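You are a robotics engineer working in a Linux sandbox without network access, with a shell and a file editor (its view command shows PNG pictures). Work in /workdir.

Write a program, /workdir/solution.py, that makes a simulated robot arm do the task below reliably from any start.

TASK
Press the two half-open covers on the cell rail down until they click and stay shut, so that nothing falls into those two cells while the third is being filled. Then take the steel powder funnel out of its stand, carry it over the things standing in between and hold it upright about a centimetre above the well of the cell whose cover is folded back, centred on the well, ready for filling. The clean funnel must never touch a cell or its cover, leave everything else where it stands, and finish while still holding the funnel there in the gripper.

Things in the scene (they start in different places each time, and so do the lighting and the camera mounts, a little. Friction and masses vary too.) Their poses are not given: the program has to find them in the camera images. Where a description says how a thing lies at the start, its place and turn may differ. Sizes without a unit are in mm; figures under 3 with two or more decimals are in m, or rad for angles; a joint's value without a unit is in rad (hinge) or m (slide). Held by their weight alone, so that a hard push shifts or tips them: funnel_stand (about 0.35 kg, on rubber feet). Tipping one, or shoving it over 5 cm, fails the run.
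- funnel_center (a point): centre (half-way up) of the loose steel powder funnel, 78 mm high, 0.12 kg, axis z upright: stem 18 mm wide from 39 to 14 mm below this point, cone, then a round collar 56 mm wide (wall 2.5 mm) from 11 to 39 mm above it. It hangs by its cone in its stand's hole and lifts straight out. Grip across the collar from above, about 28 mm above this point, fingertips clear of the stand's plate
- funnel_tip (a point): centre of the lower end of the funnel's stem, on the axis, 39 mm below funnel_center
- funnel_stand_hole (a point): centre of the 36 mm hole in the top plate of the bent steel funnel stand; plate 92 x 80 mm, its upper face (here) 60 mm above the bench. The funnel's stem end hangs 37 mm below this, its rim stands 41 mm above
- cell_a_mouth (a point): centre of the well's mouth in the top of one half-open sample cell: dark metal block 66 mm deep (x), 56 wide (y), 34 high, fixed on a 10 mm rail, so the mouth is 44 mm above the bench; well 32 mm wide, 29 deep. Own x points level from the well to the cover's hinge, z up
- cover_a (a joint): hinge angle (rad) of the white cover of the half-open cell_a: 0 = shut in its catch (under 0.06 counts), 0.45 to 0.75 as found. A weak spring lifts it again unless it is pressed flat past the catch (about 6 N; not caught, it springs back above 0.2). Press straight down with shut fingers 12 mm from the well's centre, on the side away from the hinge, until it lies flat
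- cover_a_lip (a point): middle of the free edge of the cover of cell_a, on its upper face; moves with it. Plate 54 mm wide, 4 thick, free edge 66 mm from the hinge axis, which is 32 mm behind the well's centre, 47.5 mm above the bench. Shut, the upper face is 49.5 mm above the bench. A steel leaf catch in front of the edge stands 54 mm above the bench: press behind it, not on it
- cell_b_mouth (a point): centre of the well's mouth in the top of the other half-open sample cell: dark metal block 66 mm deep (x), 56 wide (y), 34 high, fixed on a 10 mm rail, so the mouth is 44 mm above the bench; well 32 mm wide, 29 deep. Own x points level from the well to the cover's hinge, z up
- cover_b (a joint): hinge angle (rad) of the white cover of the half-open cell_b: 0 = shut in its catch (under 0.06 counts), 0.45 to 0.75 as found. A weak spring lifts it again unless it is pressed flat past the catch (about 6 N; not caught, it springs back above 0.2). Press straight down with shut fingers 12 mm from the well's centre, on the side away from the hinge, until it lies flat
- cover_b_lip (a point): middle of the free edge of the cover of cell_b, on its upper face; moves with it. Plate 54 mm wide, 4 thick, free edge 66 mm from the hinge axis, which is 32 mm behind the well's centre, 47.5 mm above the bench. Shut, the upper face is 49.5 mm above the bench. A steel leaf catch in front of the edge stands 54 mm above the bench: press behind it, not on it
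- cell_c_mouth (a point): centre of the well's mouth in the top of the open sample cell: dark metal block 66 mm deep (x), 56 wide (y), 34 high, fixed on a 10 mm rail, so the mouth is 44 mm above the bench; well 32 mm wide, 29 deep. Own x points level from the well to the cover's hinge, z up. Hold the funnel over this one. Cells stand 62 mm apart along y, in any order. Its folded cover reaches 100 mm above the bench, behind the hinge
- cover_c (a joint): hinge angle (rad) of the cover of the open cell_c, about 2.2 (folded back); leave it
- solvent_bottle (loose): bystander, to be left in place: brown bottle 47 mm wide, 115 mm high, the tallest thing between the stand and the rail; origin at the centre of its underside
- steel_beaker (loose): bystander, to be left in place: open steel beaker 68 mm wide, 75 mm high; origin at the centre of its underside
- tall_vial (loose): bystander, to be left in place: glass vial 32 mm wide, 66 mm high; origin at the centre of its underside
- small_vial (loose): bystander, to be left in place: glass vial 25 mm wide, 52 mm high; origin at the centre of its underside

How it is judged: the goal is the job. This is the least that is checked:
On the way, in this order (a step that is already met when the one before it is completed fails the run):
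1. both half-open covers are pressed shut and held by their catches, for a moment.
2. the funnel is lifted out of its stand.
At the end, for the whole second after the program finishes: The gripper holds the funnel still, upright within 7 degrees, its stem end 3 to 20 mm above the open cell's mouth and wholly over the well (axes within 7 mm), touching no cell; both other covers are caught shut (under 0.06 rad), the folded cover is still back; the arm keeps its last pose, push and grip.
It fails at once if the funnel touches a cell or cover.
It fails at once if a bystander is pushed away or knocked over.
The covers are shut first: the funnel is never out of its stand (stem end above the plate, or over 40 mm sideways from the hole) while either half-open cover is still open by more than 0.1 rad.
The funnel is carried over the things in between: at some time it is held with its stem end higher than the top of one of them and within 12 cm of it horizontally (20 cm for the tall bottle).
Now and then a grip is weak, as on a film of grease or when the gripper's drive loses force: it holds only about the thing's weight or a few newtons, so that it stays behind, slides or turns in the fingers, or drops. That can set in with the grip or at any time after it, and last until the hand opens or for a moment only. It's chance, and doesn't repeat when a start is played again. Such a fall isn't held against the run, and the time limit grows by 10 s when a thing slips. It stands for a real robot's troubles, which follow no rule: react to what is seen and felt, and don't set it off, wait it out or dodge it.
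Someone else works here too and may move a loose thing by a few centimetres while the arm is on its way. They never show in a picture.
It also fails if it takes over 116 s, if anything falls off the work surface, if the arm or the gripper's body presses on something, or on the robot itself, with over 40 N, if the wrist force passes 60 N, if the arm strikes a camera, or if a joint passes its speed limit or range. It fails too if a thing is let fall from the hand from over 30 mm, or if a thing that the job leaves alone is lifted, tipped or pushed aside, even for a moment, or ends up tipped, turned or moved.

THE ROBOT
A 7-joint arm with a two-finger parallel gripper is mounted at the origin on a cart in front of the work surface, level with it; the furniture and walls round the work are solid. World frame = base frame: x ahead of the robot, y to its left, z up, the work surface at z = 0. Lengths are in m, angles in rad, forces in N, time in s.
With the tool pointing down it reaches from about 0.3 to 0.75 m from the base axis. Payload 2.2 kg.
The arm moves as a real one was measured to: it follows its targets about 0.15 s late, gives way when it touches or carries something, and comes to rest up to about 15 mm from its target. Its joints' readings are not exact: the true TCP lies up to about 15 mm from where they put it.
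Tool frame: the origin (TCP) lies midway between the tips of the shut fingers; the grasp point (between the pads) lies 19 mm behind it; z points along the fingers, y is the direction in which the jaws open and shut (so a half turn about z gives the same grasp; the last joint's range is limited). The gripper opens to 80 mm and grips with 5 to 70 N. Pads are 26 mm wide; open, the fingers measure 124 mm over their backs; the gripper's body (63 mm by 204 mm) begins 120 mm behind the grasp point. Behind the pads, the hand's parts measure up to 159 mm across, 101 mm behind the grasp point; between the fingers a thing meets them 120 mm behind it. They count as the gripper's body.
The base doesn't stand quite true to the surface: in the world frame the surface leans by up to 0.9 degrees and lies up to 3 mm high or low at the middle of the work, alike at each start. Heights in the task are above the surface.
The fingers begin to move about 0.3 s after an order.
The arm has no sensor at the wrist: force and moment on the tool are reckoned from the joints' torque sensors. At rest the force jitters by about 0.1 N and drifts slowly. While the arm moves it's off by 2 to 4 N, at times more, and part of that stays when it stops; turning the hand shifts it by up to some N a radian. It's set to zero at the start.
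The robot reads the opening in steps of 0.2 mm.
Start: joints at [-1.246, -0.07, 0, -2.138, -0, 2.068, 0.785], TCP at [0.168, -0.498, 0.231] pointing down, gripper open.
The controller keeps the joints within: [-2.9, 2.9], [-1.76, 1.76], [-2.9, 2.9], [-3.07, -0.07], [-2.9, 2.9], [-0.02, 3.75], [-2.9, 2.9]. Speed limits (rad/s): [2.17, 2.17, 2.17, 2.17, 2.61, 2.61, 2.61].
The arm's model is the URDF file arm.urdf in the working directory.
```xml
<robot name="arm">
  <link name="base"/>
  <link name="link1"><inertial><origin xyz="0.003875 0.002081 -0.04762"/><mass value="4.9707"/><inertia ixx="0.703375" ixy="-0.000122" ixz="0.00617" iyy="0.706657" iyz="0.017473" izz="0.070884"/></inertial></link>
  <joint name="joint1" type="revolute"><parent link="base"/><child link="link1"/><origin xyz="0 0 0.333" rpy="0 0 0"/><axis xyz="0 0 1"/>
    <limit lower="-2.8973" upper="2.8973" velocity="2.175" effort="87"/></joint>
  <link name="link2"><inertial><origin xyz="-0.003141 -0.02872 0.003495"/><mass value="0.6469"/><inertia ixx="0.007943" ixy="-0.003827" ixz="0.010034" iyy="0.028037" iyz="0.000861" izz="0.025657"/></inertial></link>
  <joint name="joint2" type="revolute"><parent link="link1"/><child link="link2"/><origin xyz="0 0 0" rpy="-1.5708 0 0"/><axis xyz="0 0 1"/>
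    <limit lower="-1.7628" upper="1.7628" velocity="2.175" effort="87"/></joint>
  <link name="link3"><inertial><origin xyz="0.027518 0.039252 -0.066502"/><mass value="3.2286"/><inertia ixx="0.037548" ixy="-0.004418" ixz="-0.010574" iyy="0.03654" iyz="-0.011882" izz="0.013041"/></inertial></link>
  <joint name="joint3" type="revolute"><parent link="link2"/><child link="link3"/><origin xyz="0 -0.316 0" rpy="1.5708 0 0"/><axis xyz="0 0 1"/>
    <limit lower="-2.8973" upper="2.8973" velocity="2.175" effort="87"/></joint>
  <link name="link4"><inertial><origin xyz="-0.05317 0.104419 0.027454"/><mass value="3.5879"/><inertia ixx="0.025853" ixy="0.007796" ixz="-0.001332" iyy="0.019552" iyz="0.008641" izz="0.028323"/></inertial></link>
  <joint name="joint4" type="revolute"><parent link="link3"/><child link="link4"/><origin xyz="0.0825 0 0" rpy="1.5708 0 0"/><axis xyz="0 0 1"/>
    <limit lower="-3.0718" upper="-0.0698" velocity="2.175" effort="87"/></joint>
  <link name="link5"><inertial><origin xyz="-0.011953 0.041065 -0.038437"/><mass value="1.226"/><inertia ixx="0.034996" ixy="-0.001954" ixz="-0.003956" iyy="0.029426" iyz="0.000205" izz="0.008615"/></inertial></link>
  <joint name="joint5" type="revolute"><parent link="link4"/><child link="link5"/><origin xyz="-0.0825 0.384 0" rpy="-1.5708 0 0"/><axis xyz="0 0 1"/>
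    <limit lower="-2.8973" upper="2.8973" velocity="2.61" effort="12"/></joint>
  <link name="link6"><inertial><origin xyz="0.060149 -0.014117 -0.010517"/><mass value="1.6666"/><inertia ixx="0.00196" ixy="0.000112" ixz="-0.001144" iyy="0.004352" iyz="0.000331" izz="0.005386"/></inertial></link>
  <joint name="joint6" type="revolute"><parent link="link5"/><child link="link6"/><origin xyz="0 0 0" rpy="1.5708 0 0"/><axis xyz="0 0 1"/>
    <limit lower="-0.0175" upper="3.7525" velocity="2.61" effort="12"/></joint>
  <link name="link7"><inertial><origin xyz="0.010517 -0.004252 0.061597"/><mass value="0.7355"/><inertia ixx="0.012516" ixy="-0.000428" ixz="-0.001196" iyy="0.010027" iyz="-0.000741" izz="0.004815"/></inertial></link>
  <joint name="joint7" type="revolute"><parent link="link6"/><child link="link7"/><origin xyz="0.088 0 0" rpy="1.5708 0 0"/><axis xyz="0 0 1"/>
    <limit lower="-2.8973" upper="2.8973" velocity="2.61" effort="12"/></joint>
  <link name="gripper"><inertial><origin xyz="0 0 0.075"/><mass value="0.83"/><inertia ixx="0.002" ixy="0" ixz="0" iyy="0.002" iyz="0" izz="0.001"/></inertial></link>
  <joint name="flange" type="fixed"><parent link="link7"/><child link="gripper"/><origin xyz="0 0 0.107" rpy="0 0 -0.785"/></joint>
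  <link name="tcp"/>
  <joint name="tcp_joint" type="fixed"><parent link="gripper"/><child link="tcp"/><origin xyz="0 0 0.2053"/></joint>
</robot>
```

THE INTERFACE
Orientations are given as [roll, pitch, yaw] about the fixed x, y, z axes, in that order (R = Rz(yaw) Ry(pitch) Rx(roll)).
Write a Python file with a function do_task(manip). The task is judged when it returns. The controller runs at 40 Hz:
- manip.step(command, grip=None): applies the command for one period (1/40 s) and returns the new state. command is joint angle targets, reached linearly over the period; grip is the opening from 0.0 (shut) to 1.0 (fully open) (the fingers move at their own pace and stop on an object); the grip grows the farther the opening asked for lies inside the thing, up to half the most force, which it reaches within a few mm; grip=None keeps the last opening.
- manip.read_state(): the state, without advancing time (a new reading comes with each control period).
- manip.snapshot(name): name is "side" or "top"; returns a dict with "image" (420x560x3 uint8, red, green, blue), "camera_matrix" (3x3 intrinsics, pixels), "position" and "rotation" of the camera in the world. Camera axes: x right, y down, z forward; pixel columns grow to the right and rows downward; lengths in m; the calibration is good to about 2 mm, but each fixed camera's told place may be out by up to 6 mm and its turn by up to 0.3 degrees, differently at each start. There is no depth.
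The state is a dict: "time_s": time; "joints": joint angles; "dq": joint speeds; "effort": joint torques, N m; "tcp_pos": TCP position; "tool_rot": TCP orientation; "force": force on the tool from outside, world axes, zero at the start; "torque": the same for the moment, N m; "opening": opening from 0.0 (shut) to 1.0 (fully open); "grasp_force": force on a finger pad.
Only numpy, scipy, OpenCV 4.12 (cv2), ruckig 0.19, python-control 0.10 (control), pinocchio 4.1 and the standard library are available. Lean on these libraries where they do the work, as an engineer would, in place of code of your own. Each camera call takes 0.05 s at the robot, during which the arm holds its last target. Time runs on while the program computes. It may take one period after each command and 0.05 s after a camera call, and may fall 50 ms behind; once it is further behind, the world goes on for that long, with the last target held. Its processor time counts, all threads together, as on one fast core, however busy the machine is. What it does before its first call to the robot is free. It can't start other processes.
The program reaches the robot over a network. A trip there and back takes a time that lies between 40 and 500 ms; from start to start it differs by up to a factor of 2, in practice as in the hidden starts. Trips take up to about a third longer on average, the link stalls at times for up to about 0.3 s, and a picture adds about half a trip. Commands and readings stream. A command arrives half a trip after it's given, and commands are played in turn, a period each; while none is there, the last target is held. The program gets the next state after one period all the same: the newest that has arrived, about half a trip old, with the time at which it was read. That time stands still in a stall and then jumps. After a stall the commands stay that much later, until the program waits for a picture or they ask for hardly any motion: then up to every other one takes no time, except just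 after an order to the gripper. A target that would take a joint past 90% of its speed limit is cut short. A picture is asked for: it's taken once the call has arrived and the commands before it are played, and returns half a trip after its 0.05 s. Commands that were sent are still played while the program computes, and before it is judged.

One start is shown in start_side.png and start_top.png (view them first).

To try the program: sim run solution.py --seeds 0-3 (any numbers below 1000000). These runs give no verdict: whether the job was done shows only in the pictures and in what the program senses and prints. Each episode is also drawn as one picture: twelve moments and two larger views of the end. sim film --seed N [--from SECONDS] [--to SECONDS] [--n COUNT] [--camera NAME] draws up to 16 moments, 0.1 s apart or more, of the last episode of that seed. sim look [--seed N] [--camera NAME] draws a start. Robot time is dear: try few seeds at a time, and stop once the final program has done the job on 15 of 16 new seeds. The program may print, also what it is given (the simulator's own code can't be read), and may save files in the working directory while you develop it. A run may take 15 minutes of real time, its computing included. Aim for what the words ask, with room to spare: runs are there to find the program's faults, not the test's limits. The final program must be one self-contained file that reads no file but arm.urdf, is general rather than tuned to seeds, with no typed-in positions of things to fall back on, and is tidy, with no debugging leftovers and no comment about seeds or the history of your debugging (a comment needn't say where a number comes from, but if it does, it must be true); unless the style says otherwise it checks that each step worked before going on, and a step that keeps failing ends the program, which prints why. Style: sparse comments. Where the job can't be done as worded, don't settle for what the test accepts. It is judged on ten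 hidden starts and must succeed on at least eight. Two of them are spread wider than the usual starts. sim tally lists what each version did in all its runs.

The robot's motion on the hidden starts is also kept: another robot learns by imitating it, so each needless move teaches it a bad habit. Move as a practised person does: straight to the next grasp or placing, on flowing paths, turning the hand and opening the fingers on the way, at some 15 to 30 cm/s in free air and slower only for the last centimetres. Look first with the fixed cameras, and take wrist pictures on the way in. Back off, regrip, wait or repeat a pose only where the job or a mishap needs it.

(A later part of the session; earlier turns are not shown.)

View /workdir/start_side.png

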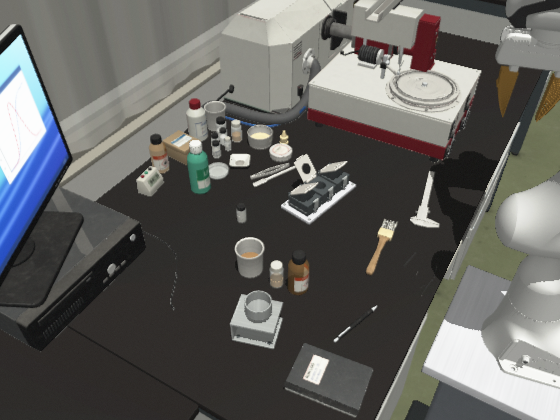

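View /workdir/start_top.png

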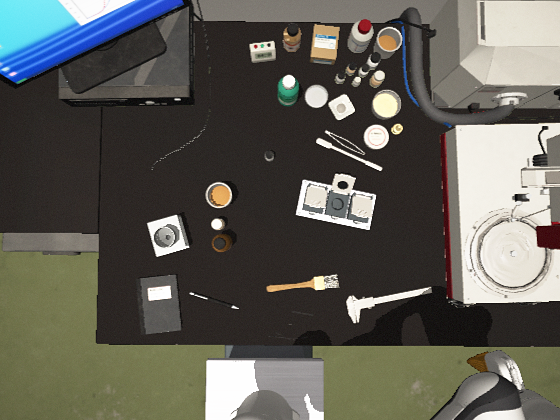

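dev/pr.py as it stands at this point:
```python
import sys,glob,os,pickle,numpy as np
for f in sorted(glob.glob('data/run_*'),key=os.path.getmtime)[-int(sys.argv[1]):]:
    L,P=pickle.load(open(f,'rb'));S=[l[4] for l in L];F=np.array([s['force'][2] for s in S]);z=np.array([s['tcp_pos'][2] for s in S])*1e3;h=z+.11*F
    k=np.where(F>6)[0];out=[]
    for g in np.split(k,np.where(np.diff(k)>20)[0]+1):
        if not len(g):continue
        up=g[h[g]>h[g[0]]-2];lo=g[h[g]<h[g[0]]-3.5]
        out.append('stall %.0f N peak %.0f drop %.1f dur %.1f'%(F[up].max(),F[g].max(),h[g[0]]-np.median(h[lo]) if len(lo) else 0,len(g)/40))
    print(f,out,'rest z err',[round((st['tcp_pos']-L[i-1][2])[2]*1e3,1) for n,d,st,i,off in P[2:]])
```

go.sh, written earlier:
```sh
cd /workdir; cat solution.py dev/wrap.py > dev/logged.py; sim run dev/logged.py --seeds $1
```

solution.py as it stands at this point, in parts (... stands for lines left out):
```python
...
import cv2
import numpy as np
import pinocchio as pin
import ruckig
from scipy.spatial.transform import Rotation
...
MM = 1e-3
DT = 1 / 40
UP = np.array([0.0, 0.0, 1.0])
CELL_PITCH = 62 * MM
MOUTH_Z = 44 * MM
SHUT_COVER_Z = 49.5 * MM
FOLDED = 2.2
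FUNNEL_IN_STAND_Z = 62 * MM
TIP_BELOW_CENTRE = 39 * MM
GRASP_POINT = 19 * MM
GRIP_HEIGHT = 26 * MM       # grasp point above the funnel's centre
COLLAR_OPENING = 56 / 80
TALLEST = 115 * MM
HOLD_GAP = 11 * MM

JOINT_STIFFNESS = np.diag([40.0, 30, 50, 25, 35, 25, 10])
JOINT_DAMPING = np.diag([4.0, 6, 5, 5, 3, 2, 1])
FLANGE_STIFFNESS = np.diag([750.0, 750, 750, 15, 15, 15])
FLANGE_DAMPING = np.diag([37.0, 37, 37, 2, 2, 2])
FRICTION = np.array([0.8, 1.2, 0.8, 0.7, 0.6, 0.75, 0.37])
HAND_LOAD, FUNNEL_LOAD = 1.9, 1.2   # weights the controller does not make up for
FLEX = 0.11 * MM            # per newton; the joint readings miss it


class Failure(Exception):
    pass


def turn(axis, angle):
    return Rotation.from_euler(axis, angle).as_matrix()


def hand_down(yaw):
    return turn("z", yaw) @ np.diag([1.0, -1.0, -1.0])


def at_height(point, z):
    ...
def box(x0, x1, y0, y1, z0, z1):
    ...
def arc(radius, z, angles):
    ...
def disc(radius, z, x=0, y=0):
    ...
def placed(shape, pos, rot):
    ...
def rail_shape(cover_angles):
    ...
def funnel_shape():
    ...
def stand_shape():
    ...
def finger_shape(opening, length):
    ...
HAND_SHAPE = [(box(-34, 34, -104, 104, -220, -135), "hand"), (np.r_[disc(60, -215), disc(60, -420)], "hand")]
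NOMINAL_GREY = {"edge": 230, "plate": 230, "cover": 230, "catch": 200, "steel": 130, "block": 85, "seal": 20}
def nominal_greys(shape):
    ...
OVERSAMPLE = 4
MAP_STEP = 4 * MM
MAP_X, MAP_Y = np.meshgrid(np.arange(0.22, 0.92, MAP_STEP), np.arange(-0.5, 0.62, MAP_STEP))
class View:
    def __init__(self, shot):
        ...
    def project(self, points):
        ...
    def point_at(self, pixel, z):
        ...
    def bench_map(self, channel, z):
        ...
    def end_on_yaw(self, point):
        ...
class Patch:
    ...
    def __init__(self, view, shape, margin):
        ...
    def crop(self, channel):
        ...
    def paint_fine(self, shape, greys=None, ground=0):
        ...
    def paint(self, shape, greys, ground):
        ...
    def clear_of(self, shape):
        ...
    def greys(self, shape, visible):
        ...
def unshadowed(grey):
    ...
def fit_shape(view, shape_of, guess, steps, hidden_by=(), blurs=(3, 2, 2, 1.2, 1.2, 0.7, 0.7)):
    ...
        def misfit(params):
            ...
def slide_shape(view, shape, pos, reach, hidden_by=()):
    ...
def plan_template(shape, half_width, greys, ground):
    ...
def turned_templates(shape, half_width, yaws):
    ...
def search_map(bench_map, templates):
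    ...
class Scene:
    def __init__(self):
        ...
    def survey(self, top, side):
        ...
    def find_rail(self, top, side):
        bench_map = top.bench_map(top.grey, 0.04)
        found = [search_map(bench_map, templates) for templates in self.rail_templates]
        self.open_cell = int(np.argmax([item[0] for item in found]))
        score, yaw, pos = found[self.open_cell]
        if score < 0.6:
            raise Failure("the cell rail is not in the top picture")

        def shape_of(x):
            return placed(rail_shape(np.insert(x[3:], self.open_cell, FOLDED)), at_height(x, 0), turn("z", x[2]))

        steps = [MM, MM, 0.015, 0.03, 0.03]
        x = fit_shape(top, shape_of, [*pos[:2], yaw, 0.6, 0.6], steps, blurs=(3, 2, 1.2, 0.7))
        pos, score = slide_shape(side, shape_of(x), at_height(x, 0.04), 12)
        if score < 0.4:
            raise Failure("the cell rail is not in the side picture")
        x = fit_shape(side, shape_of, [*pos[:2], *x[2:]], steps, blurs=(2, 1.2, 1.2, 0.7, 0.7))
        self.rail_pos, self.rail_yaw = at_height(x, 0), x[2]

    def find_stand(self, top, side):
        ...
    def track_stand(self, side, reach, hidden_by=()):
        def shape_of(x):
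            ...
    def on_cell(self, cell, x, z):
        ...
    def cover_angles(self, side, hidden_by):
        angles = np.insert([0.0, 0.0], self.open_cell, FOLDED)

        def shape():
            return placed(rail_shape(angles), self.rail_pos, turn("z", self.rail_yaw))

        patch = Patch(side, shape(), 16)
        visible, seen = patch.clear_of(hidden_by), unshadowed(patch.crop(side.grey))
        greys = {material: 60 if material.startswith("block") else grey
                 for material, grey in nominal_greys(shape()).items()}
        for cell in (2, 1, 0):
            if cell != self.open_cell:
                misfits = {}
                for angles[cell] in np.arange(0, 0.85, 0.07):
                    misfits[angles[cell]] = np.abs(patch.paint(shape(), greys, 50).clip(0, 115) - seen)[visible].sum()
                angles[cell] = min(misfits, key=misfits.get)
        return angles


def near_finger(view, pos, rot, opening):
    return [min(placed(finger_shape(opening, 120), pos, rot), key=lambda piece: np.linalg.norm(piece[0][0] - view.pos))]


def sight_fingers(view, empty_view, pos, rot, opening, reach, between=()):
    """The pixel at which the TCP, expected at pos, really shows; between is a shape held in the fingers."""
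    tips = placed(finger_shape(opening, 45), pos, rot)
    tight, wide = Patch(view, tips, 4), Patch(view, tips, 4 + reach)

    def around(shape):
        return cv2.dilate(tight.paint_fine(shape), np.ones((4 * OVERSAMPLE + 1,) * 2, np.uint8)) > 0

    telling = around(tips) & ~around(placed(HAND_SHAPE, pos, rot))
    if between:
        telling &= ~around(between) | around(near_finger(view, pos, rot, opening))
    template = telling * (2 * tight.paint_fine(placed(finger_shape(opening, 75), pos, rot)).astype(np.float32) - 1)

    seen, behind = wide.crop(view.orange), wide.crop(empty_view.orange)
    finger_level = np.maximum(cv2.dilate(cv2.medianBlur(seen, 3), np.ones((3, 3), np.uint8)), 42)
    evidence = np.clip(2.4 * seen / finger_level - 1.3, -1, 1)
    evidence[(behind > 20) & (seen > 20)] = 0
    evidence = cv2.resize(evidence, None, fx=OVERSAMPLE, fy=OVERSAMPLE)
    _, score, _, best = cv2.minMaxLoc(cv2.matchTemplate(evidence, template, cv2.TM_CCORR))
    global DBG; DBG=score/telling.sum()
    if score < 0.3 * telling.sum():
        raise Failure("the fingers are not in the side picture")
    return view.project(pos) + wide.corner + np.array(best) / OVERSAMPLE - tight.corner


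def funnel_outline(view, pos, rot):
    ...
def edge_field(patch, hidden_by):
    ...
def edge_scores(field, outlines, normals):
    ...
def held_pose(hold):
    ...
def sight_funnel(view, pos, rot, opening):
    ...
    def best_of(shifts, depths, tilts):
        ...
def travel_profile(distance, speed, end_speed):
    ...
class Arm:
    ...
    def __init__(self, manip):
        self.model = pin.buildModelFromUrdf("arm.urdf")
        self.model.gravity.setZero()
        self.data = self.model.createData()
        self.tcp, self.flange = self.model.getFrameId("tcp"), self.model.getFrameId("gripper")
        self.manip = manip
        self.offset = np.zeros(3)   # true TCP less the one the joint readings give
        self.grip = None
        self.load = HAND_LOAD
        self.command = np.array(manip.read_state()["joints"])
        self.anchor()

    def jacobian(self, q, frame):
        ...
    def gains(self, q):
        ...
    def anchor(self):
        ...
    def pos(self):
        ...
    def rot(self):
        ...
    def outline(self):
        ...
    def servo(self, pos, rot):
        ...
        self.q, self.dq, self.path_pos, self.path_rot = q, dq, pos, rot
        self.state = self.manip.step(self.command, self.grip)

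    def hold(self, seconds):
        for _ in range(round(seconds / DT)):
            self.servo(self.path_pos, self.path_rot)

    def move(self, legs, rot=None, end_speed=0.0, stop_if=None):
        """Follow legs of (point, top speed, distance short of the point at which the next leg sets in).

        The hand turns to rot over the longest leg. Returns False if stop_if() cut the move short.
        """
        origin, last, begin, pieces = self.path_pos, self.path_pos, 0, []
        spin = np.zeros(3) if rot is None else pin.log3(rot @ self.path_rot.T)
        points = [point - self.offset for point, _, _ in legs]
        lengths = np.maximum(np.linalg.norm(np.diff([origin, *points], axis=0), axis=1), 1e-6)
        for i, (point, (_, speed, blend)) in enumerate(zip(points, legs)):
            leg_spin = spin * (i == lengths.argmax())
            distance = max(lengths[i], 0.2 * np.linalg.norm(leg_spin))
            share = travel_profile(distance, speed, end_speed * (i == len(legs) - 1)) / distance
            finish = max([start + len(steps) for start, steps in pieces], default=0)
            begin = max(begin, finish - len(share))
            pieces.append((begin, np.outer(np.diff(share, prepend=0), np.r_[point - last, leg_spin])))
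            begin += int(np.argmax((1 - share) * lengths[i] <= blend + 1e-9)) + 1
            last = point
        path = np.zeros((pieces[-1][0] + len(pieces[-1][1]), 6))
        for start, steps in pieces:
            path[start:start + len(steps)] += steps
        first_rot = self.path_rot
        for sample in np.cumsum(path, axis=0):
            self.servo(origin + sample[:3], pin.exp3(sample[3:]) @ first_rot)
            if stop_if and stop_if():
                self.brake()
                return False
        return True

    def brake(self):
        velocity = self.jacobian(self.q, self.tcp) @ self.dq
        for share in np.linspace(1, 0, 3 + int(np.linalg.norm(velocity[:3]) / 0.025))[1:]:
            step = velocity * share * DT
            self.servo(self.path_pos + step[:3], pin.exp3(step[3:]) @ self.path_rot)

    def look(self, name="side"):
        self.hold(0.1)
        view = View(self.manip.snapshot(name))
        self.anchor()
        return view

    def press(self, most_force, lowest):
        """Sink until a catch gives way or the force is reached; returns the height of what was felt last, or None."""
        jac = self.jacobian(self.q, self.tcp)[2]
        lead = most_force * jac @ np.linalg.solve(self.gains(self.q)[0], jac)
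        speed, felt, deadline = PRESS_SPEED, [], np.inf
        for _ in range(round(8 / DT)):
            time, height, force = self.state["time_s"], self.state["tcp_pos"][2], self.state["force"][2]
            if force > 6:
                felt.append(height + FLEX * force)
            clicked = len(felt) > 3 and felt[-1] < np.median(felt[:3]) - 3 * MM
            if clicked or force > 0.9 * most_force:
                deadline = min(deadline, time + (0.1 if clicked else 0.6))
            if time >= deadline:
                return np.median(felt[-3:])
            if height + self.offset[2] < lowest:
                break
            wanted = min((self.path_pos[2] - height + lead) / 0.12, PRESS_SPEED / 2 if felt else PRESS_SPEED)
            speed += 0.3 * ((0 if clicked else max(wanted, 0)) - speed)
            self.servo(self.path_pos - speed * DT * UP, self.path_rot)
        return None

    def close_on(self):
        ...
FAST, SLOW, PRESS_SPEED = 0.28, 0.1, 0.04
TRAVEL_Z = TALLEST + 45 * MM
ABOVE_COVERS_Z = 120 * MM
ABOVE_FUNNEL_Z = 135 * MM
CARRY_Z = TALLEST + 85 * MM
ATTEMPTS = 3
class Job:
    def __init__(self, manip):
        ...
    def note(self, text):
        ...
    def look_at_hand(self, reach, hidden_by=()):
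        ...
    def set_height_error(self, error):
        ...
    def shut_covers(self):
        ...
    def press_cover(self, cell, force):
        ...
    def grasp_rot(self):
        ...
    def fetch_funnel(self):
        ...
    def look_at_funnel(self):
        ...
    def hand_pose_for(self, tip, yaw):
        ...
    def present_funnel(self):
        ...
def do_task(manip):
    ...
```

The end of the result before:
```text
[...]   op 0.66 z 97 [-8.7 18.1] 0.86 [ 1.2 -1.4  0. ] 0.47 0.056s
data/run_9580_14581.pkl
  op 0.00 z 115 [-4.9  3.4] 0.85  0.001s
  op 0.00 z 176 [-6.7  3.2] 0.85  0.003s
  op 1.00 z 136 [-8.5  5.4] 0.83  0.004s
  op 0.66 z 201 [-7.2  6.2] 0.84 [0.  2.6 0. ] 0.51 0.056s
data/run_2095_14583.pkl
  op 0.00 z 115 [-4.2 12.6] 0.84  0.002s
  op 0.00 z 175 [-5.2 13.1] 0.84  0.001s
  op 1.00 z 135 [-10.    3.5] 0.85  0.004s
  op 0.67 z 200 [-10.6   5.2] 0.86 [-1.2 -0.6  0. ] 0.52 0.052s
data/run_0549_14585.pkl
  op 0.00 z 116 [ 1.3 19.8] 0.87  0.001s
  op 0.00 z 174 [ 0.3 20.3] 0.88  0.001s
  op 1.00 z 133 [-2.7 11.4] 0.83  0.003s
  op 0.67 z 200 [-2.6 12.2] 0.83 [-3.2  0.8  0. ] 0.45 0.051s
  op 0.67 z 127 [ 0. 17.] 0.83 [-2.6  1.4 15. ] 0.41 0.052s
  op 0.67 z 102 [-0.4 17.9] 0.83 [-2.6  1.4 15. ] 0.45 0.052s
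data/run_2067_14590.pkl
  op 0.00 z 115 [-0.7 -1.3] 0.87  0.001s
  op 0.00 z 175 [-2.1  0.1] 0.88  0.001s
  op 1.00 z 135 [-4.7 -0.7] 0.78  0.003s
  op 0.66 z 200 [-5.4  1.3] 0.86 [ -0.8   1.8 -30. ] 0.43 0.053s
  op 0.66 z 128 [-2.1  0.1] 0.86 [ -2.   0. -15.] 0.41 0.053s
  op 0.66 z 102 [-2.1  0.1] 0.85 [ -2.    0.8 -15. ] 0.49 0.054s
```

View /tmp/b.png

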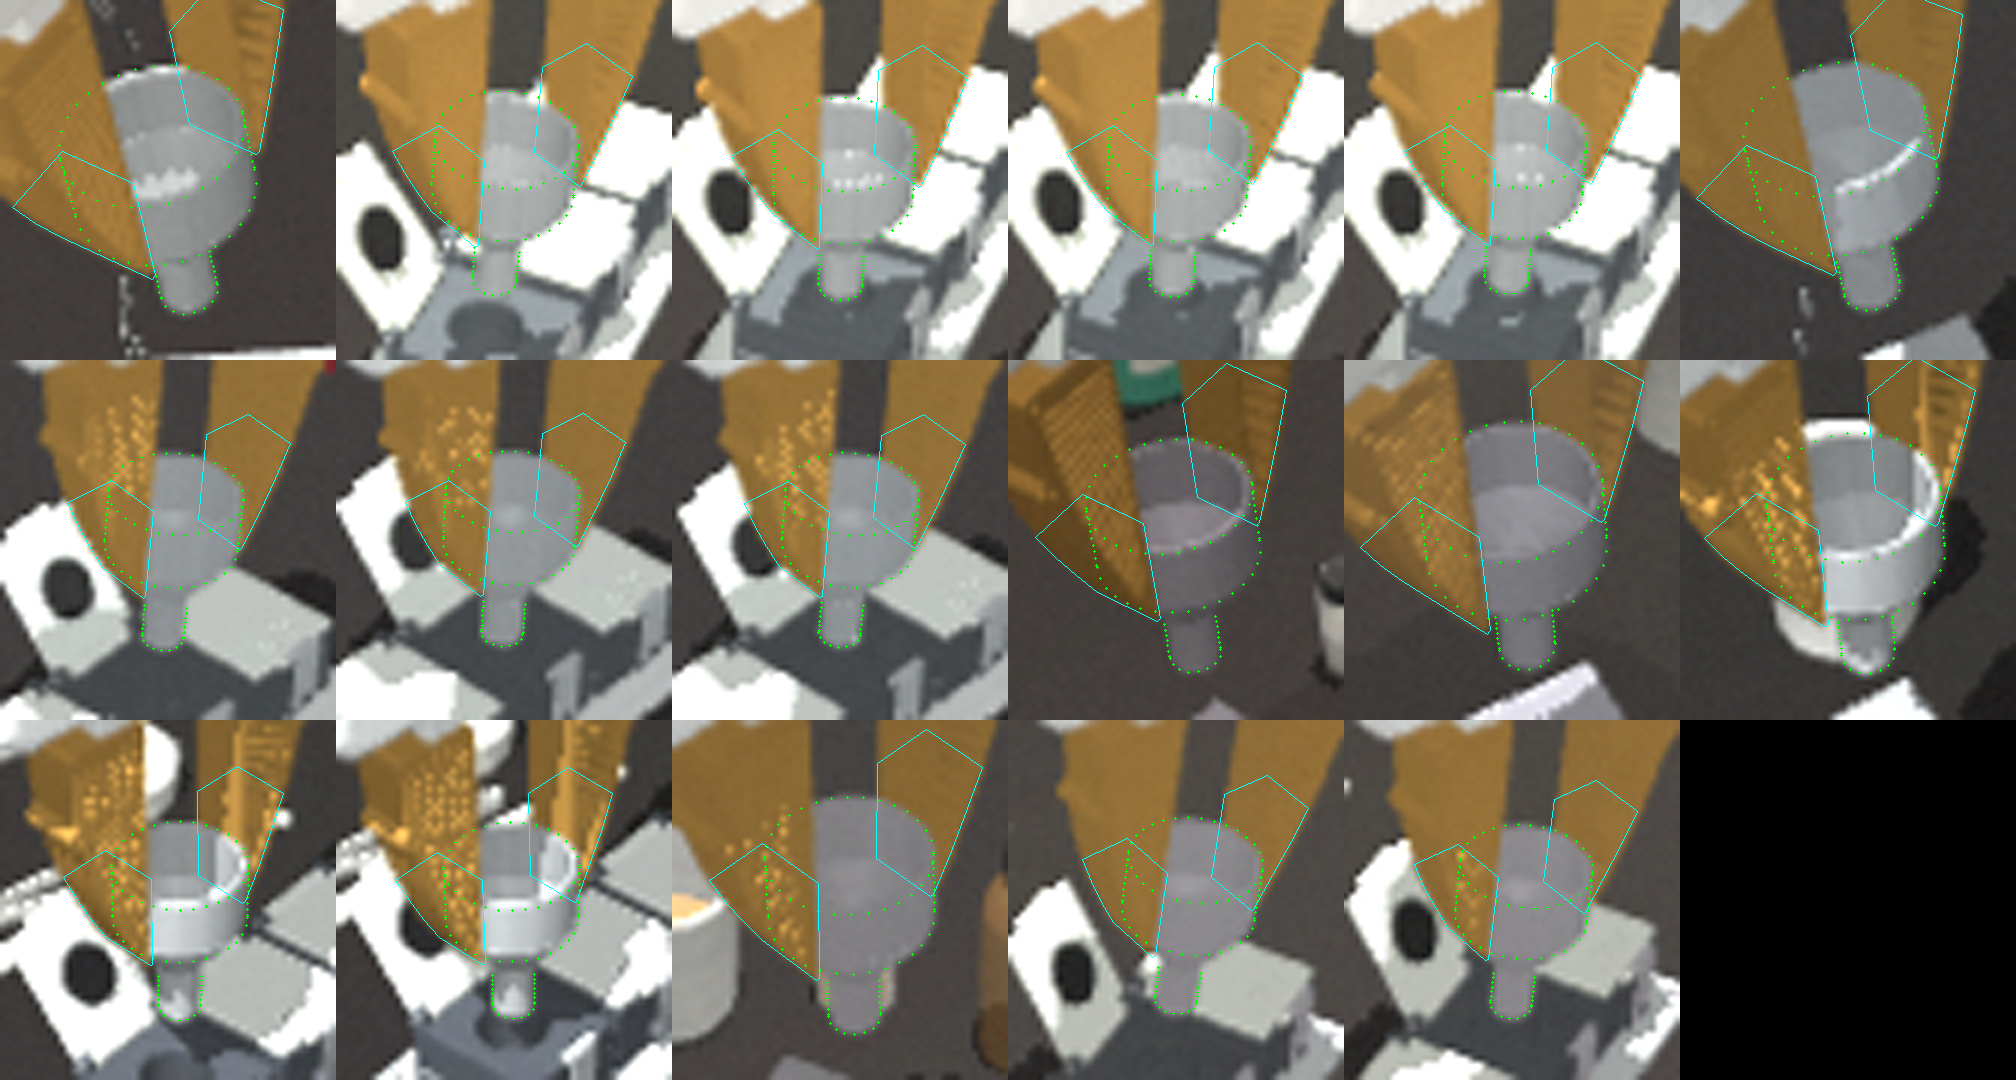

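```bash
cd /workdir; python3 - <<'E'
s=open('solution.py').read()
def rep(a,b):
    global s
    assert s.count(a)==1,a
    s=s.replace(a,b)
def between(a,b,new):
    global s
    i=s.index(a);j=s.index(b,i) if b else len(s);s=s[:i]+new+s[j:]
rep("    global DBG; DBG=score/telling.sum()\n","")
rep("score < 0.3 * telling.sum()","score < 0.45 * telling.sum()")
rep("COLLAR_OPENING = 56 / 80\n","")
rep("HOLD_GAP = 11 * MM\n",'''HOLD_GAP = 11 * MM

TRAVEL_Z = TALLEST + 50 * MM
CARRY_Z = TALLEST + 85 * MM
ABOVE_COVERS_Z = 120 * MM
ABOVE_FUNNEL_Z = 135 * MM
GRASP_Z = FUNNEL_IN_STAND_Z + GRIP_HEIGHT - GRASP_POINT
FAST, MEDIUM, SLOW = 0.28, 0.18, 0.1
PRESS_SPEED, CREEP_SPEED = 0.08, 0.02   # a catch met briskly gives way at far less force
ATTEMPTS = 3
''')
rep("FLEX = 0.11 * MM            # per newton; the joint readings miss it\n","FLEX = 0.11 * MM            # per newton; the joint readings miss it\nUSUAL_HEIGHT_ERROR = -4.5 * MM      # of the TCP reading; serves until the first cover is felt\n")
rep('''class Failure(Exception):
    pass
''','''class Failure(Exception):
    """The job cannot go on."""


class Mishap(Exception):
    """The funnel has to be gripped anew."""
''')
rep("self.offset = np.zeros(3)   # true","self.offset = USUAL_HEIGHT_ERROR * UP   # true")
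between("        for cell in (2, 1, 0):","def near_finger",'''        trials = np.arange(0, 0.85, 0.07)
        for cell in reversed(self.other_cells):
            misfits = []
            for angle in trials:
                angles[cell] = angle
                misfits.append(np.abs(unshadowed(patch.paint(shape(), greys, 50)) - seen)[visible].sum())
            angles[cell] = trials[np.argmin(misfits)]
        return angles


''')
rep("        score, yaw, pos = found[self.open_cell]\n","        self.other_cells = [cell for cell in range(3) if cell != self.open_cell]\n        score, yaw, pos = found[self.open_cell]\n")
rep("def move(self, legs, rot=None, end_speed=0.0, stop_if=None):","def move(self, legs, rot=None, end_speed=0.0, end_grip=None, stop_if=None):")
rep("        The hand turns to rot over the longest leg. Returns False if stop_if() cut the move short.\n","        The hand turns to rot over the longest leg, and the fingers set off for end_grip on arrival.\n        Returns False if stop_if() cut the move short.\n")
rep('''        for sample in np.cumsum(path, axis=0):
''','''        for i, sample in enumerate(np.cumsum(path, axis=0)):
            if end_grip is not None and (len(path) - i) * DT < 0.25:
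                self.grip = end_grip
''')
between("    def look(self","            if force > 6:",'''    def wait_for(self, condition, seconds):
        for _ in range(round(seconds / DT)):
            if condition():
                return True
            self.hold(DT)
        return condition()

    def look(self):
        self.hold(0.1)
        view = View(self.manip.snapshot("side"))
        self.state = self.manip.read_state()
        self.wait_for(lambda: np.abs(self.state["dq"]).max() < 0.02
                      and np.linalg.norm(self.state["tcp_pos"] - self.path_pos) < 8 * MM, 0.8)
        self.anchor()
        return view

    def press(self, surface_z, most_force):
        """Sink until a catch gives way or the force is reached; returns the height read on what was felt last, or None."""
        jac = self.jacobian(self.q, self.tcp)[2]
        lead = most_force * jac @ np.linalg.solve(self.gains(self.q)[0], jac)
        surface_z -= self.offset[2]
        speed, felt, deadline = PRESS_SPEED, [], np.inf
        for _ in range(round(6 / DT)):
            time, height, force = self.state["time_s"], self.state["tcp_pos"][2], self.state["force"][2]
''')
between("            clicked = len(felt)",None,'''            clicked = len(felt) > 1 and felt[-1] < max(felt) - 3.5 * MM
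            if clicked or force > 0.9 * most_force:
                deadline = min(deadline, time + (0.1 if clicked else 0.6))
            if time >= deadline:
                return np.median(felt[-3:])
            if height < surface_z - 22 * MM:
                break
            brisk = np.clip((self.path_pos[2] - surface_z + 16 * MM) / 0.1, 0, PRESS_SPEED)
            creep = np.clip((self.path_pos[2] - height + lead) / 0.12, 0, CREEP_SPEED)
            speed += 0.3 * ((0 if clicked else max(brisk, creep)) - speed)
            self.servo(self.path_pos - speed * DT * UP, self.path_rot)
        return None

    def open_hand(self):
        self.grip, self.load = 1.0, HAND_LOAD
        if not self.wait_for(lambda: self.state["opening"] > 0.98, 3):
            raise Failure("the hand does not open")

    def holding(self):
        return 0.58 < self.state["opening"] < 0.76

    def firm(self):
        return self.holding() and self.state["grasp_force"] > 25


# ---------------------------------------------------------------- the job

class Job:
    def __init__(self, manip):
        self.scene = Scene()
        self.arm = Arm(manip)
        top, self.side = View(manip.snapshot("top")), View(manip.snapshot("side"))
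        self.scene.survey(top, self.side)
        self.hold = np.zeros(3)

    def note(self, text):
        print(f"{self.arm.state['time_s']:5.1f} s  {text}")

    def run(self):
        self.shut_covers()
        self.reach_for_funnel(TRAVEL_Z)
        for attempts_left in range(ATTEMPTS, -1, -1):
            try:
                self.grip_funnel()
                self.lift_funnel()
                self.present_funnel()
                return
            except Mishap as mishap:
                self.note(mishap)
                if not attempts_left:
                    raise Failure("the funnel could not be held") from mishap
                self.recover()

    def look_at_hand(self, reach, between=()):
        arm = self.arm
        self.side = arm.look()
        pixel = sight_fingers(self.side, self.scene.empty_view, arm.pos, arm.rot, arm.state["opening"], reach, between)
        self.sighting = pixel, np.array(arm.state["tcp_pos"])
        self.set_height_error(arm.offset[2])

    def set_height_error(self, error):
        pixel, reported = self.sighting
        self.arm.offset = self.side.point_at(pixel, reported[2] + error) - reported

    def shut_covers(self):
        arm, scene = self.arm, self.scene
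        cells, heights = scene.other_cells, {}
        first = scene.on_cell(cells[0], -12 * MM, ABOVE_COVERS_Z)
        arm.grip = 0.0
        arm.move([(at_height(first, arm.pos[2]), FAST, 0.15), (first, FAST, 0)],
                 hand_down(min(scene.rail_yaw, self.side.end_on_yaw(first) - 0.35)))
        self.look_at_hand(18)
        for attempt in range(ATTEMPTS):
            for cell in cells:
                heights[cell] = self.press_cover(cell, 30 + 3 * attempt)
                flat = [height for height in heights.values() if height < min(heights.values()) + 2.5 * MM]
                self.set_height_error(SHUT_COVER_Z - np.mean(flat))
            arm.move([(at_height(arm.pos, TRAVEL_Z + 10 * MM), FAST, 0)])
            self.look_at_hand(8)
            angles = scene.cover_angles(self.side, arm.outline())
            cells = [cell for cell in scene.other_cells if angles[cell] > 0.17]
            self.note(f"covers pressed, now at {np.round(angles, 2)} rad; hand offset {np.round(arm.offset / MM, 1)} mm")
            if not cells:
                self.rail_offset = arm.offset
                return
        raise Failure("a cover does not stay shut")

    def press_cover(self, cell, force):
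        arm = self.arm
        spot = self.scene.on_cell(cell, -12 * MM, SHUT_COVER_Z + 22 * MM)
        legs = [(spot, MEDIUM, 0)]
        if np.linalg.norm((spot - arm.pos)[:2]) > CELL_PITCH / 2:
            legs = [(at_height(arm.pos, ABOVE_COVERS_Z), FAST, 0.04), (at_height(spot, ABOVE_COVERS_Z), FAST, 0.025), *legs]
        arm.move(legs, end_speed=PRESS_SPEED)
        height = arm.press(SHUT_COVER_Z, force)
        arm.anchor()
        if height is None:
            arm.move([(at_height(arm.pos, ABOVE_COVERS_Z), SLOW, 0)])
            raise Failure("no cover was felt under the fingers")
        return height

    def grasp_rot(self):
        """Jaws aslant to the line of sight, so that both fingers and the funnel show, and clear of the bottle."""
        to_bottle = self.scene.bottle - self.scene.stand_pos
        options = []
        for slant in np.radians([45, 33, 60, 75, 90, -45]):
            rot = hand_down(self.side.end_on_yaw(self.scene.stand_pos) - slant)
            x, y, _ = np.abs(rot.T @ to_bottle)
            options.append((min(np.hypot(max(x - 13 * MM, 0), max(y - 60 * MM, 0)), 40 * MM), rot))
        return max(options, key=lambda option: option[0])[1]

    def reach_for_funnel(self, travel_z):
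        arm, scene = self.arm, self.scene
        arm.grip = 1.0
        arm.move([(at_height(scene.stand_pos, travel_z), FAST, 0.04), (at_height(scene.stand_pos, ABOVE_FUNNEL_Z), FAST, 0)],
                 self.grasp_rot())
        arm.open_hand()
        self.look_at_hand(12)
        before = scene.stand_pos
        scene.track_stand(self.side, 45, arm.outline())
        self.stand_offset = arm.offset
        self.note(f"above the funnel, {np.linalg.norm(scene.stand_pos - before) / MM:.0f} mm from where it was last seen")

    def grip_funnel(self):
        arm = self.arm
        grasp = at_height(self.scene.stand_pos, GRASP_Z)
        legs = [(grasp, SLOW, 0)]
        if np.linalg.norm((grasp - arm.pos)[:2]) > 15 * MM and arm.pos[2] > TALLEST:
            legs.insert(0, (at_height(grasp, arm.pos[2]), MEDIUM, 0.01))
        resting = arm.state["force"][2]
        if not arm.move(legs, self.grasp_rot(), end_grip=0.0, stop_if=lambda: arm.state["force"][2] > resting + 9):
            raise Mishap("the fingers met something on the way down")
        arm.wait_for(lambda: arm.firm() or arm.state["opening"] < 0.55, 1.8)
        self.hold = np.zeros(3)
        if not arm.firm():
            raise Mishap(f"no firm grip: opening {arm.state['opening']:.2f}, {arm.state['grasp_force']:.0f} N")

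    def lift_funnel(self):
        arm = self.arm
        arm.load = HAND_LOAD + FUNNEL_LOAD
        if not arm.move([(at_height(self.scene.stand_pos, CARRY_Z), MEDIUM, 0)], stop_if=lambda: not arm.holding()):
            raise Mishap("the funnel stayed behind")
        self.look_at_funnel()
        self.stand_offset = arm.offset
        self.note(f"lifted: {self.describe_hold()}")
        if not arm.firm() or self.hold[1] > 9 * MM or abs(self.hold[2]) > 0.15:
            raise Mishap("the grip is giving way")

    def look_at_funnel(self):
        arm = self.arm
        self.look_at_hand(8, placed(funnel_shape(), *self.funnel_pose()))
        hold, score = sight_funnel(self.side, arm.pos, arm.rot, arm.state["opening"])
        self.score = score
        if not arm.holding():
            raise Mishap("the funnel slipped out")
        if score < 0.18:
            raise Mishap("the funnel does not show in the hand as it should")
        self.hold = hold

    def describe_hold(self):
        return (f"{self.arm.state['grasp_force']:.0f} N grip, funnel {self.hold[0] / MM:.1f} mm aside, "
                f"{self.hold[1] / MM:.1f} mm low, turned {np.degrees(self.hold[2]):.1f} degrees ({self.score:.2f})")

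    def funnel_pose(self):
        centre, turned = held_pose(self.hold)
        return self.arm.pos + self.arm.rot @ centre, self.arm.rot @ turned

    def hand_pose_for(self, funnel_centre, yaw):
        centre, turned = held_pose(self.hold)
        rot = turn("z", yaw) @ turned.T
        return funnel_centre - rot @ centre, rot

    def carry(self, legs, rot):
        if not self.arm.move(legs, rot, stop_if=lambda: not self.arm.holding()):
            raise Mishap("the funnel slipped out")

    def present_funnel(self):
        arm, scene = self.arm, self.scene
        goal = scene.on_cell(scene.open_cell, 0, MOUTH_Z + HOLD_GAP)
        yaw = self.side.end_on_yaw(goal) - np.radians(45)
        arm.offset = self.rail_offset
        pos, rot = self.hand_pose_for(goal + (TIP_BELOW_CENTRE + 25 * MM) * UP, yaw)
        self.carry([(at_height(pos, CARRY_Z), FAST, 0.03), (pos, MEDIUM, 0)], rot)
        for _ in range(6):
            before = self.hold
            self.look_at_funnel()
            centre, turned = self.funnel_pose()
            miss = centre - TIP_BELOW_CENTRE * turned[:, 2] - goal
            lean = np.degrees(np.arccos(min(turned[2, 2], 1)))
            self.note(f"stem end off by {np.round(miss / MM, 1)} mm, leaning {lean:.1f} degrees; {self.describe_hold()}")
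            if self.hold[1] > 18 * MM or abs(self.hold[2]) > 0.3:
                raise Mishap("the funnel has slid too far")
            if np.linalg.norm(miss[:2]) < 3 * MM and abs(miss[2]) < 3.5 * MM and lean < 3.5:
                if self.hold[1] - before[1] < 3 * MM:
                    return
            else:
                pos, rot = self.hand_pose_for(goal + TIP_BELOW_CENTRE * UP, yaw)
                self.carry([(pos, SLOW / 2, 0)], rot)
        raise Failure("the funnel does not settle over the well")

    def recover(self):
        """Get back to an open hand at the stand, with the funnel in it."""
        arm = self.arm
        arm.offset = self.stand_offset
        if arm.holding():
            try:
                self.put_back()
                return
            except Mishap as mishap:
                self.note(mishap)
        arm.grip = 1.0
        if arm.pos[2] < ABOVE_FUNNEL_Z:
            arm.move([(at_height(arm.pos, ABOVE_FUNNEL_Z), MEDIUM, 0)])
        if np.linalg.norm((arm.pos - self.scene.stand_pos)[:2]) > 40 * MM:
            raise Failure("the funnel fell outside its stand")
        self.reach_for_funnel(arm.pos[2])

    def put_back(self):
        arm = self.arm
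        jaws = self.grasp_rot()[:, 0]
        pos, rot = self.hand_pose_for(at_height(self.scene.stand_pos, FUNNEL_IN_STAND_Z + MM), np.arctan2(jaws[1], jaws[0]))
        if arm.pos[2] > pos[2] + 8 * MM:
            legs = [(pos + 45 * MM * UP, MEDIUM, 0.02), (pos, SLOW / 2, 0)]
            if np.linalg.norm((pos - arm.pos)[:2]) > 30 * MM:
                legs = [(at_height(arm.pos, CARRY_Z), MEDIUM, 0.02), (at_height(pos, CARRY_Z), MEDIUM, 0.015), *legs]
            self.carry(legs, rot)
        arm.open_hand()


def do_task(manip):
    try:
        Job(manip).run()
        print("Done: the covers are shut and the funnel is held over the open well.")
    except Failure as failure:
        print(f"Stopped: {failure}.")
''')
open('solution.py','w').write(s)
E
sed -i 's/round((st\[.tcp_pos.\]-L\[i-1\]\[2\])\[2\]\*1e3,1)/float(&)/' dev/pr.py
bash dev/go.sh 4-11 | grep -v drawn; python3 dev/pr.py 8
```

```text
seed 4: ran (22.42 s, 0.32 s of it while the program computed)
  peaks (forces smoothed over 0.04 s; joint_speed as a share of its limit): {'wrist_N': 22.52, 'joint_speed': 0.26}
  printed:
      9.7 s  covers pressed, now at [0.  0.  2.2] rad; hand offset [-5.5 13.6 -4.5] mm
     12.8 s  above the funnel, 2 mm from where it was last seen
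     16.3 s  lifted: 35 N grip, funnel -2.6 mm aside, 0.8 mm low, turned -0.9 degrees (0.52)
     19.5 s  stem end off by [ 0.9 -3.6 25.4] mm, leaning 0.0 degrees; 35 N grip, funnel -2.0 mm aside, 0.0 mm low, turned -0.9 degrees (0.39)
     20.9 s  stem end off by [-0.1 -0.2 -1.5] mm, leaning 0.0 degrees; 35 N grip, funnel -1.4 mm aside, 1.4 mm low, turned -0.9 degrees (0.46)
    Done: the covers are shut and the funnel is held over the open well.
    /workdir/data/run_2095_14936.pkl
seed 5: ran (22.1 s, 0.33 s of it while the program computed)
  peaks (forces smoothed over 0.04 s; joint_speed as a share of its limit): {'wrist_N': 27.28, 'joint_speed': 0.51}
  printed:
     10.4 s  covers pressed, now at [0.  2.2 0. ] rad; hand offset [-5.9  2.2 -5.7] mm
     12.7 s  above the funnel, 1 mm from where it was last seen
     16.4 s  lifted: 35 N grip, funnel 1.4 mm aside, 3.4 mm low, turned 0.0 degrees (0.51)
     19.1 s  stem end off by [-0.3  1.  25.5] mm, leaning 0.1 degrees; 35 N grip, funnel 0.0 mm aside, 1.4 mm low, turned 0.0 degrees (0.43)
     20.6 s  stem end off by [-0.4  0.7 -0.9] mm, leaning 0.1 degrees; 35 N grip, funnel 0.0 mm aside, 1.4 mm low, turned 0.0 degrees (0.49)
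    Done: the covers are shut and the funnel is held over the open well.
    /workdir/data/run_9580_14934.pkl
seed 6: ran (20.61 s, 0.3 s of it while the program computed)
  peaks (forces smoothed over 0.04 s; joint_speed as a share of its limit): {'wrist_N': 21.15, 'joint_speed': 0.44}
  printed:
      9.7 s  covers pressed, now at [0.  2.2 0. ] rad; hand offset [-4.1  7.7 -3.8] mm
     11.7 s  above the funnel, 1 mm from where it was last seen
     15.2 s  lifted: 35 N grip, funnel -3.4 mm aside, -0.6 mm low, turned 0.9 degrees (0.43)
     17.8 s  stem end off by [ 1.2 -1.9 27.5] mm, leaning 1.0 degrees; 35 N grip, funnel -4.6 mm aside, -2.6 mm low, turned 1.7 degrees (0.49)
     19.1 s  stem end off by [-2.3 -1.6 -2.1] mm, leaning 1.7 degrees; 35 N grip, funnel -3.4 mm aside, -0.6 mm low, turned 0.0 degrees (0.47)
    Done: the covers are shut and the funnel is held over the open well.
    /workdir/data/run_0359_14932.pkl
seed 7: ran (20.56 s, 0.35 s of it while the program computed)
  peaks (forces smoothed over 0.04 s; joint_speed as a share of its limit): {'wrist_N': 24.43, 'joint_speed': 0.4}
  printed:
      9.0 s  covers pressed, now at [2.2  0.07 0.  ] rad; hand offset [-3.5  6.8 -5.3] mm
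     11.3 s  above the funnel, 1 mm from where it was last seen
     14.8 s  lifted: 35 N grip, funnel 0.0 mm aside, 2.0 mm low, turned 0.0 degrees (0.51)
     17.9 s  stem end off by [ 1.6  0.  23.8] mm, leaning 0.0 degrees; 35 N grip, funnel -0.6 mm aside, 2.0 mm low, turned 0.0 degrees (0.47)
     19.1 s  stem end off by [-0.5  0.1 -0.6] mm, leaning 0.0 degrees; 35 N grip, funnel -0.6 mm aside, 2.0 mm low, turned 0.0 degrees (0.48)
    Done: the covers are shut and the funnel is held over the open well.
    /workdir/data/run_2008_14931.pkl
seed 8: ran (23.35 s, 0.34 s of it while the program computed)
  peaks (forces smoothed over 0.04 s; joint_speed as a share of its limit): {'wrist_N': 21.82, 'joint_speed': 0.29}
  printed:
      9.7 s  covers pressed, now at [2.2 0.  0. ] rad; hand offset [-4.2 -5.2 -4.1] mm
     12.8 s  above the funnel, 1 mm from where it was last seen
     16.4 s  lifted: 35 N grip, funnel -1.4 mm aside, -1.4 mm low, turned 0.0 degrees (0.54)
     20.3 s  stem end off by [ 0.7 -0.3 25.2] mm, leaning 0.2 degrees; 35 N grip, funnel -1.4 mm aside, -1.4 mm low, turned 0.0 degrees (0.53)
     21.8 s  stem end off by [-0.3  0.1 -0.3] mm, leaning 0.2 degrees; 35 N grip, funnel -1.4 mm aside, -0.8 mm low, turned 0.0 degrees (0.53)
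    Done: the covers are shut and the funnel is held over the open well.
    /workdir/data/run_9455_14988.pkl
seed 9: ran (20.61 s, 0.34 s of it while the program computed)
  peaks (forces smoothed over 0.04 s; joint_speed as a share of its limit): {'wrist_N': 21.58, 'joint_speed': 0.28}
  printed:
      9.3 s  covers pressed, now at [2.2 0.  0. ] rad; hand offset [-8.2 22.9 -4.1] mm
     11.4 s  above the funnel, 0 mm from where it was last seen
     14.9 s  lifted: 35 N grip, funnel 0.0 mm aside, 2.6 mm low, turned 0.0 degrees (0.36)
     17.8 s  stem end off by [ 2.6  1.  26.4] mm, leaning 0.9 degrees; 35 N grip, funnel -1.2 mm aside, 0.8 mm low, turned 0.9 degrees (0.49)
     19.1 s  stem end off by [-1.7 -0.8 -1.5] mm, leaning 0.9 degrees; 35 N grip, funnel -1.4 mm aside, 2.0 mm low, turned 0.0 degrees (0.48)
    Done: the covers are shut and the funnel is held over the open well.
    /workdir/data/run_9336_14977.pkl
seed 10: ran (21.37 s, 0.34 s of it while the program computed)
  peaks (forces smoothed over 0.04 s; joint_speed as a share of its limit): {'wrist_N': 20.14, 'joint_speed': 0.37}
  printed:
     10.5 s  covers pressed, now at [0.  2.2 0. ] rad; hand offset [-8.3 17.5 -3.8] mm
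     12.5 s  above the funnel, 1 mm from where it was last seen
     16.0 s  lifted: 35 N grip, funnel -4.6 mm aside, -1.2 mm low, turned 0.0 degrees (0.44)
     18.6 s  stem end off by [-0.4 -0.2 26. ] mm, leaning 0.3 degrees; 35 N grip, funnel -6.0 mm aside, -2.0 mm low, turned 0.0 degrees (0.41)
     19.9 s  stem end off by [ 0.2 -0.7 -1.1] mm, leaning 0.3 degrees; 35 N grip, funnel -4.0 mm aside, -0.6 mm low, turned 0.0 degrees (0.46)
    Done: the covers are shut and the funnel is held over the open well.
    /workdir/data/run_0846_14982.pkl
seed 11: ran (22.92 s, 0.32 s of it while the program computed)
  peaks (forces smoothed over 0.04 s; joint_speed as a share of its limit): {'wrist_N': 23.0, 'joint_speed': 0.31}
  printed:
      9.6 s  covers pressed, now at [0.  0.  2.2] rad; hand offset [ 8.8  4.5 -5. ] mm
     12.8 s  above the funnel, 0 mm from where it was last seen
     16.5 s  lifted: 35 N grip, funnel -0.8 mm aside, 0.6 mm low, turned -0.9 degrees (0.58)
     20.0 s  stem end off by [ 0.2 -1.2 24.7] mm, leaning 0.8 degrees; 35 N grip, funnel 0.0 mm aside, 0.0 mm low, turned 0.0 degrees (0.41)
     21.4 s  stem end off by [-2.2 -0.3 -1.2] mm, leaning 0.9 degrees; 35 N grip, funnel -0.8 mm aside, 0.6 mm low, turned -0.9 degrees (0.50)
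    Done: the covers are shut and the funnel is held over the open well.
    /workdir/data/run_9631_14983.pkl
8 run
data/run_2008_14931.pkl ['stall 6 N peak 29 drop 5.7 dur 0.6', 'stall 16 N peak 30 drop 5.7 dur 0.6'] rest z err [-0.6, -0.1, -0.1, -0.0, -1.2, -0.6]
data/run_0359_14932.pkl ['stall 9 N peak 25 drop 5.9 dur 0.6', 'stall 12 N peak 26 drop 6.0 dur 0.6'] rest z err [0.3, -0.3, -0.5, -0.2, 0.5, -0.1]
data/run_9580_14934.pkl ['stall 24 N peak 30 drop 5.7 dur 0.7', 'stall 17 N peak 28 drop 5.7 dur 0.8'] rest z err [-0.4, -0.7, -0.2, -0.1, -1.5, -0.9]
data/run_2095_14936.pkl ['stall 23 N peak 27 drop 5.5 dur 0.8', 'stall 18 N peak 26 drop 5.8 dur 0.8'] rest z err [-0.1, -0.1, -0.5, -0.1, -0.4, -0.1]
data/run_9336_14977.pkl ['stall 19 N peak 23 drop 5.7 dur 0.6', 'stall 13 N peak 22 drop 6.0 dur 0.6'] rest z err [-0.2, -0.3, -0.8, 0.1, -0.4, -0.3]
data/run_0846_14982.pkl ['stall 21 N peak 21 drop 6.0 dur 0.8', 'stall 13 N peak 27 drop 5.0 dur 0.8'] rest z err [0.1, -0.4, -0.6, -0.4, 0.2, 0.3]
data/run_9631_14983.pkl ['stall 14 N peak 27 drop 4.7 dur 0.8', 'stall 21 N peak 29 drop 5.7 dur 0.8'] rest z err [0.1, 0.0, -0.4, 0.7, -0.9, -0.6]
data/run_9455_14988.pkl ['stall 15 N peak 24 drop 6.0 dur 0.7', 'stall 18 N peak 26 drop 5.8 dur 0.7'] rest z err [-0.0, -0.2, -0.9, 0.2, 0.2, 0.3]
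```

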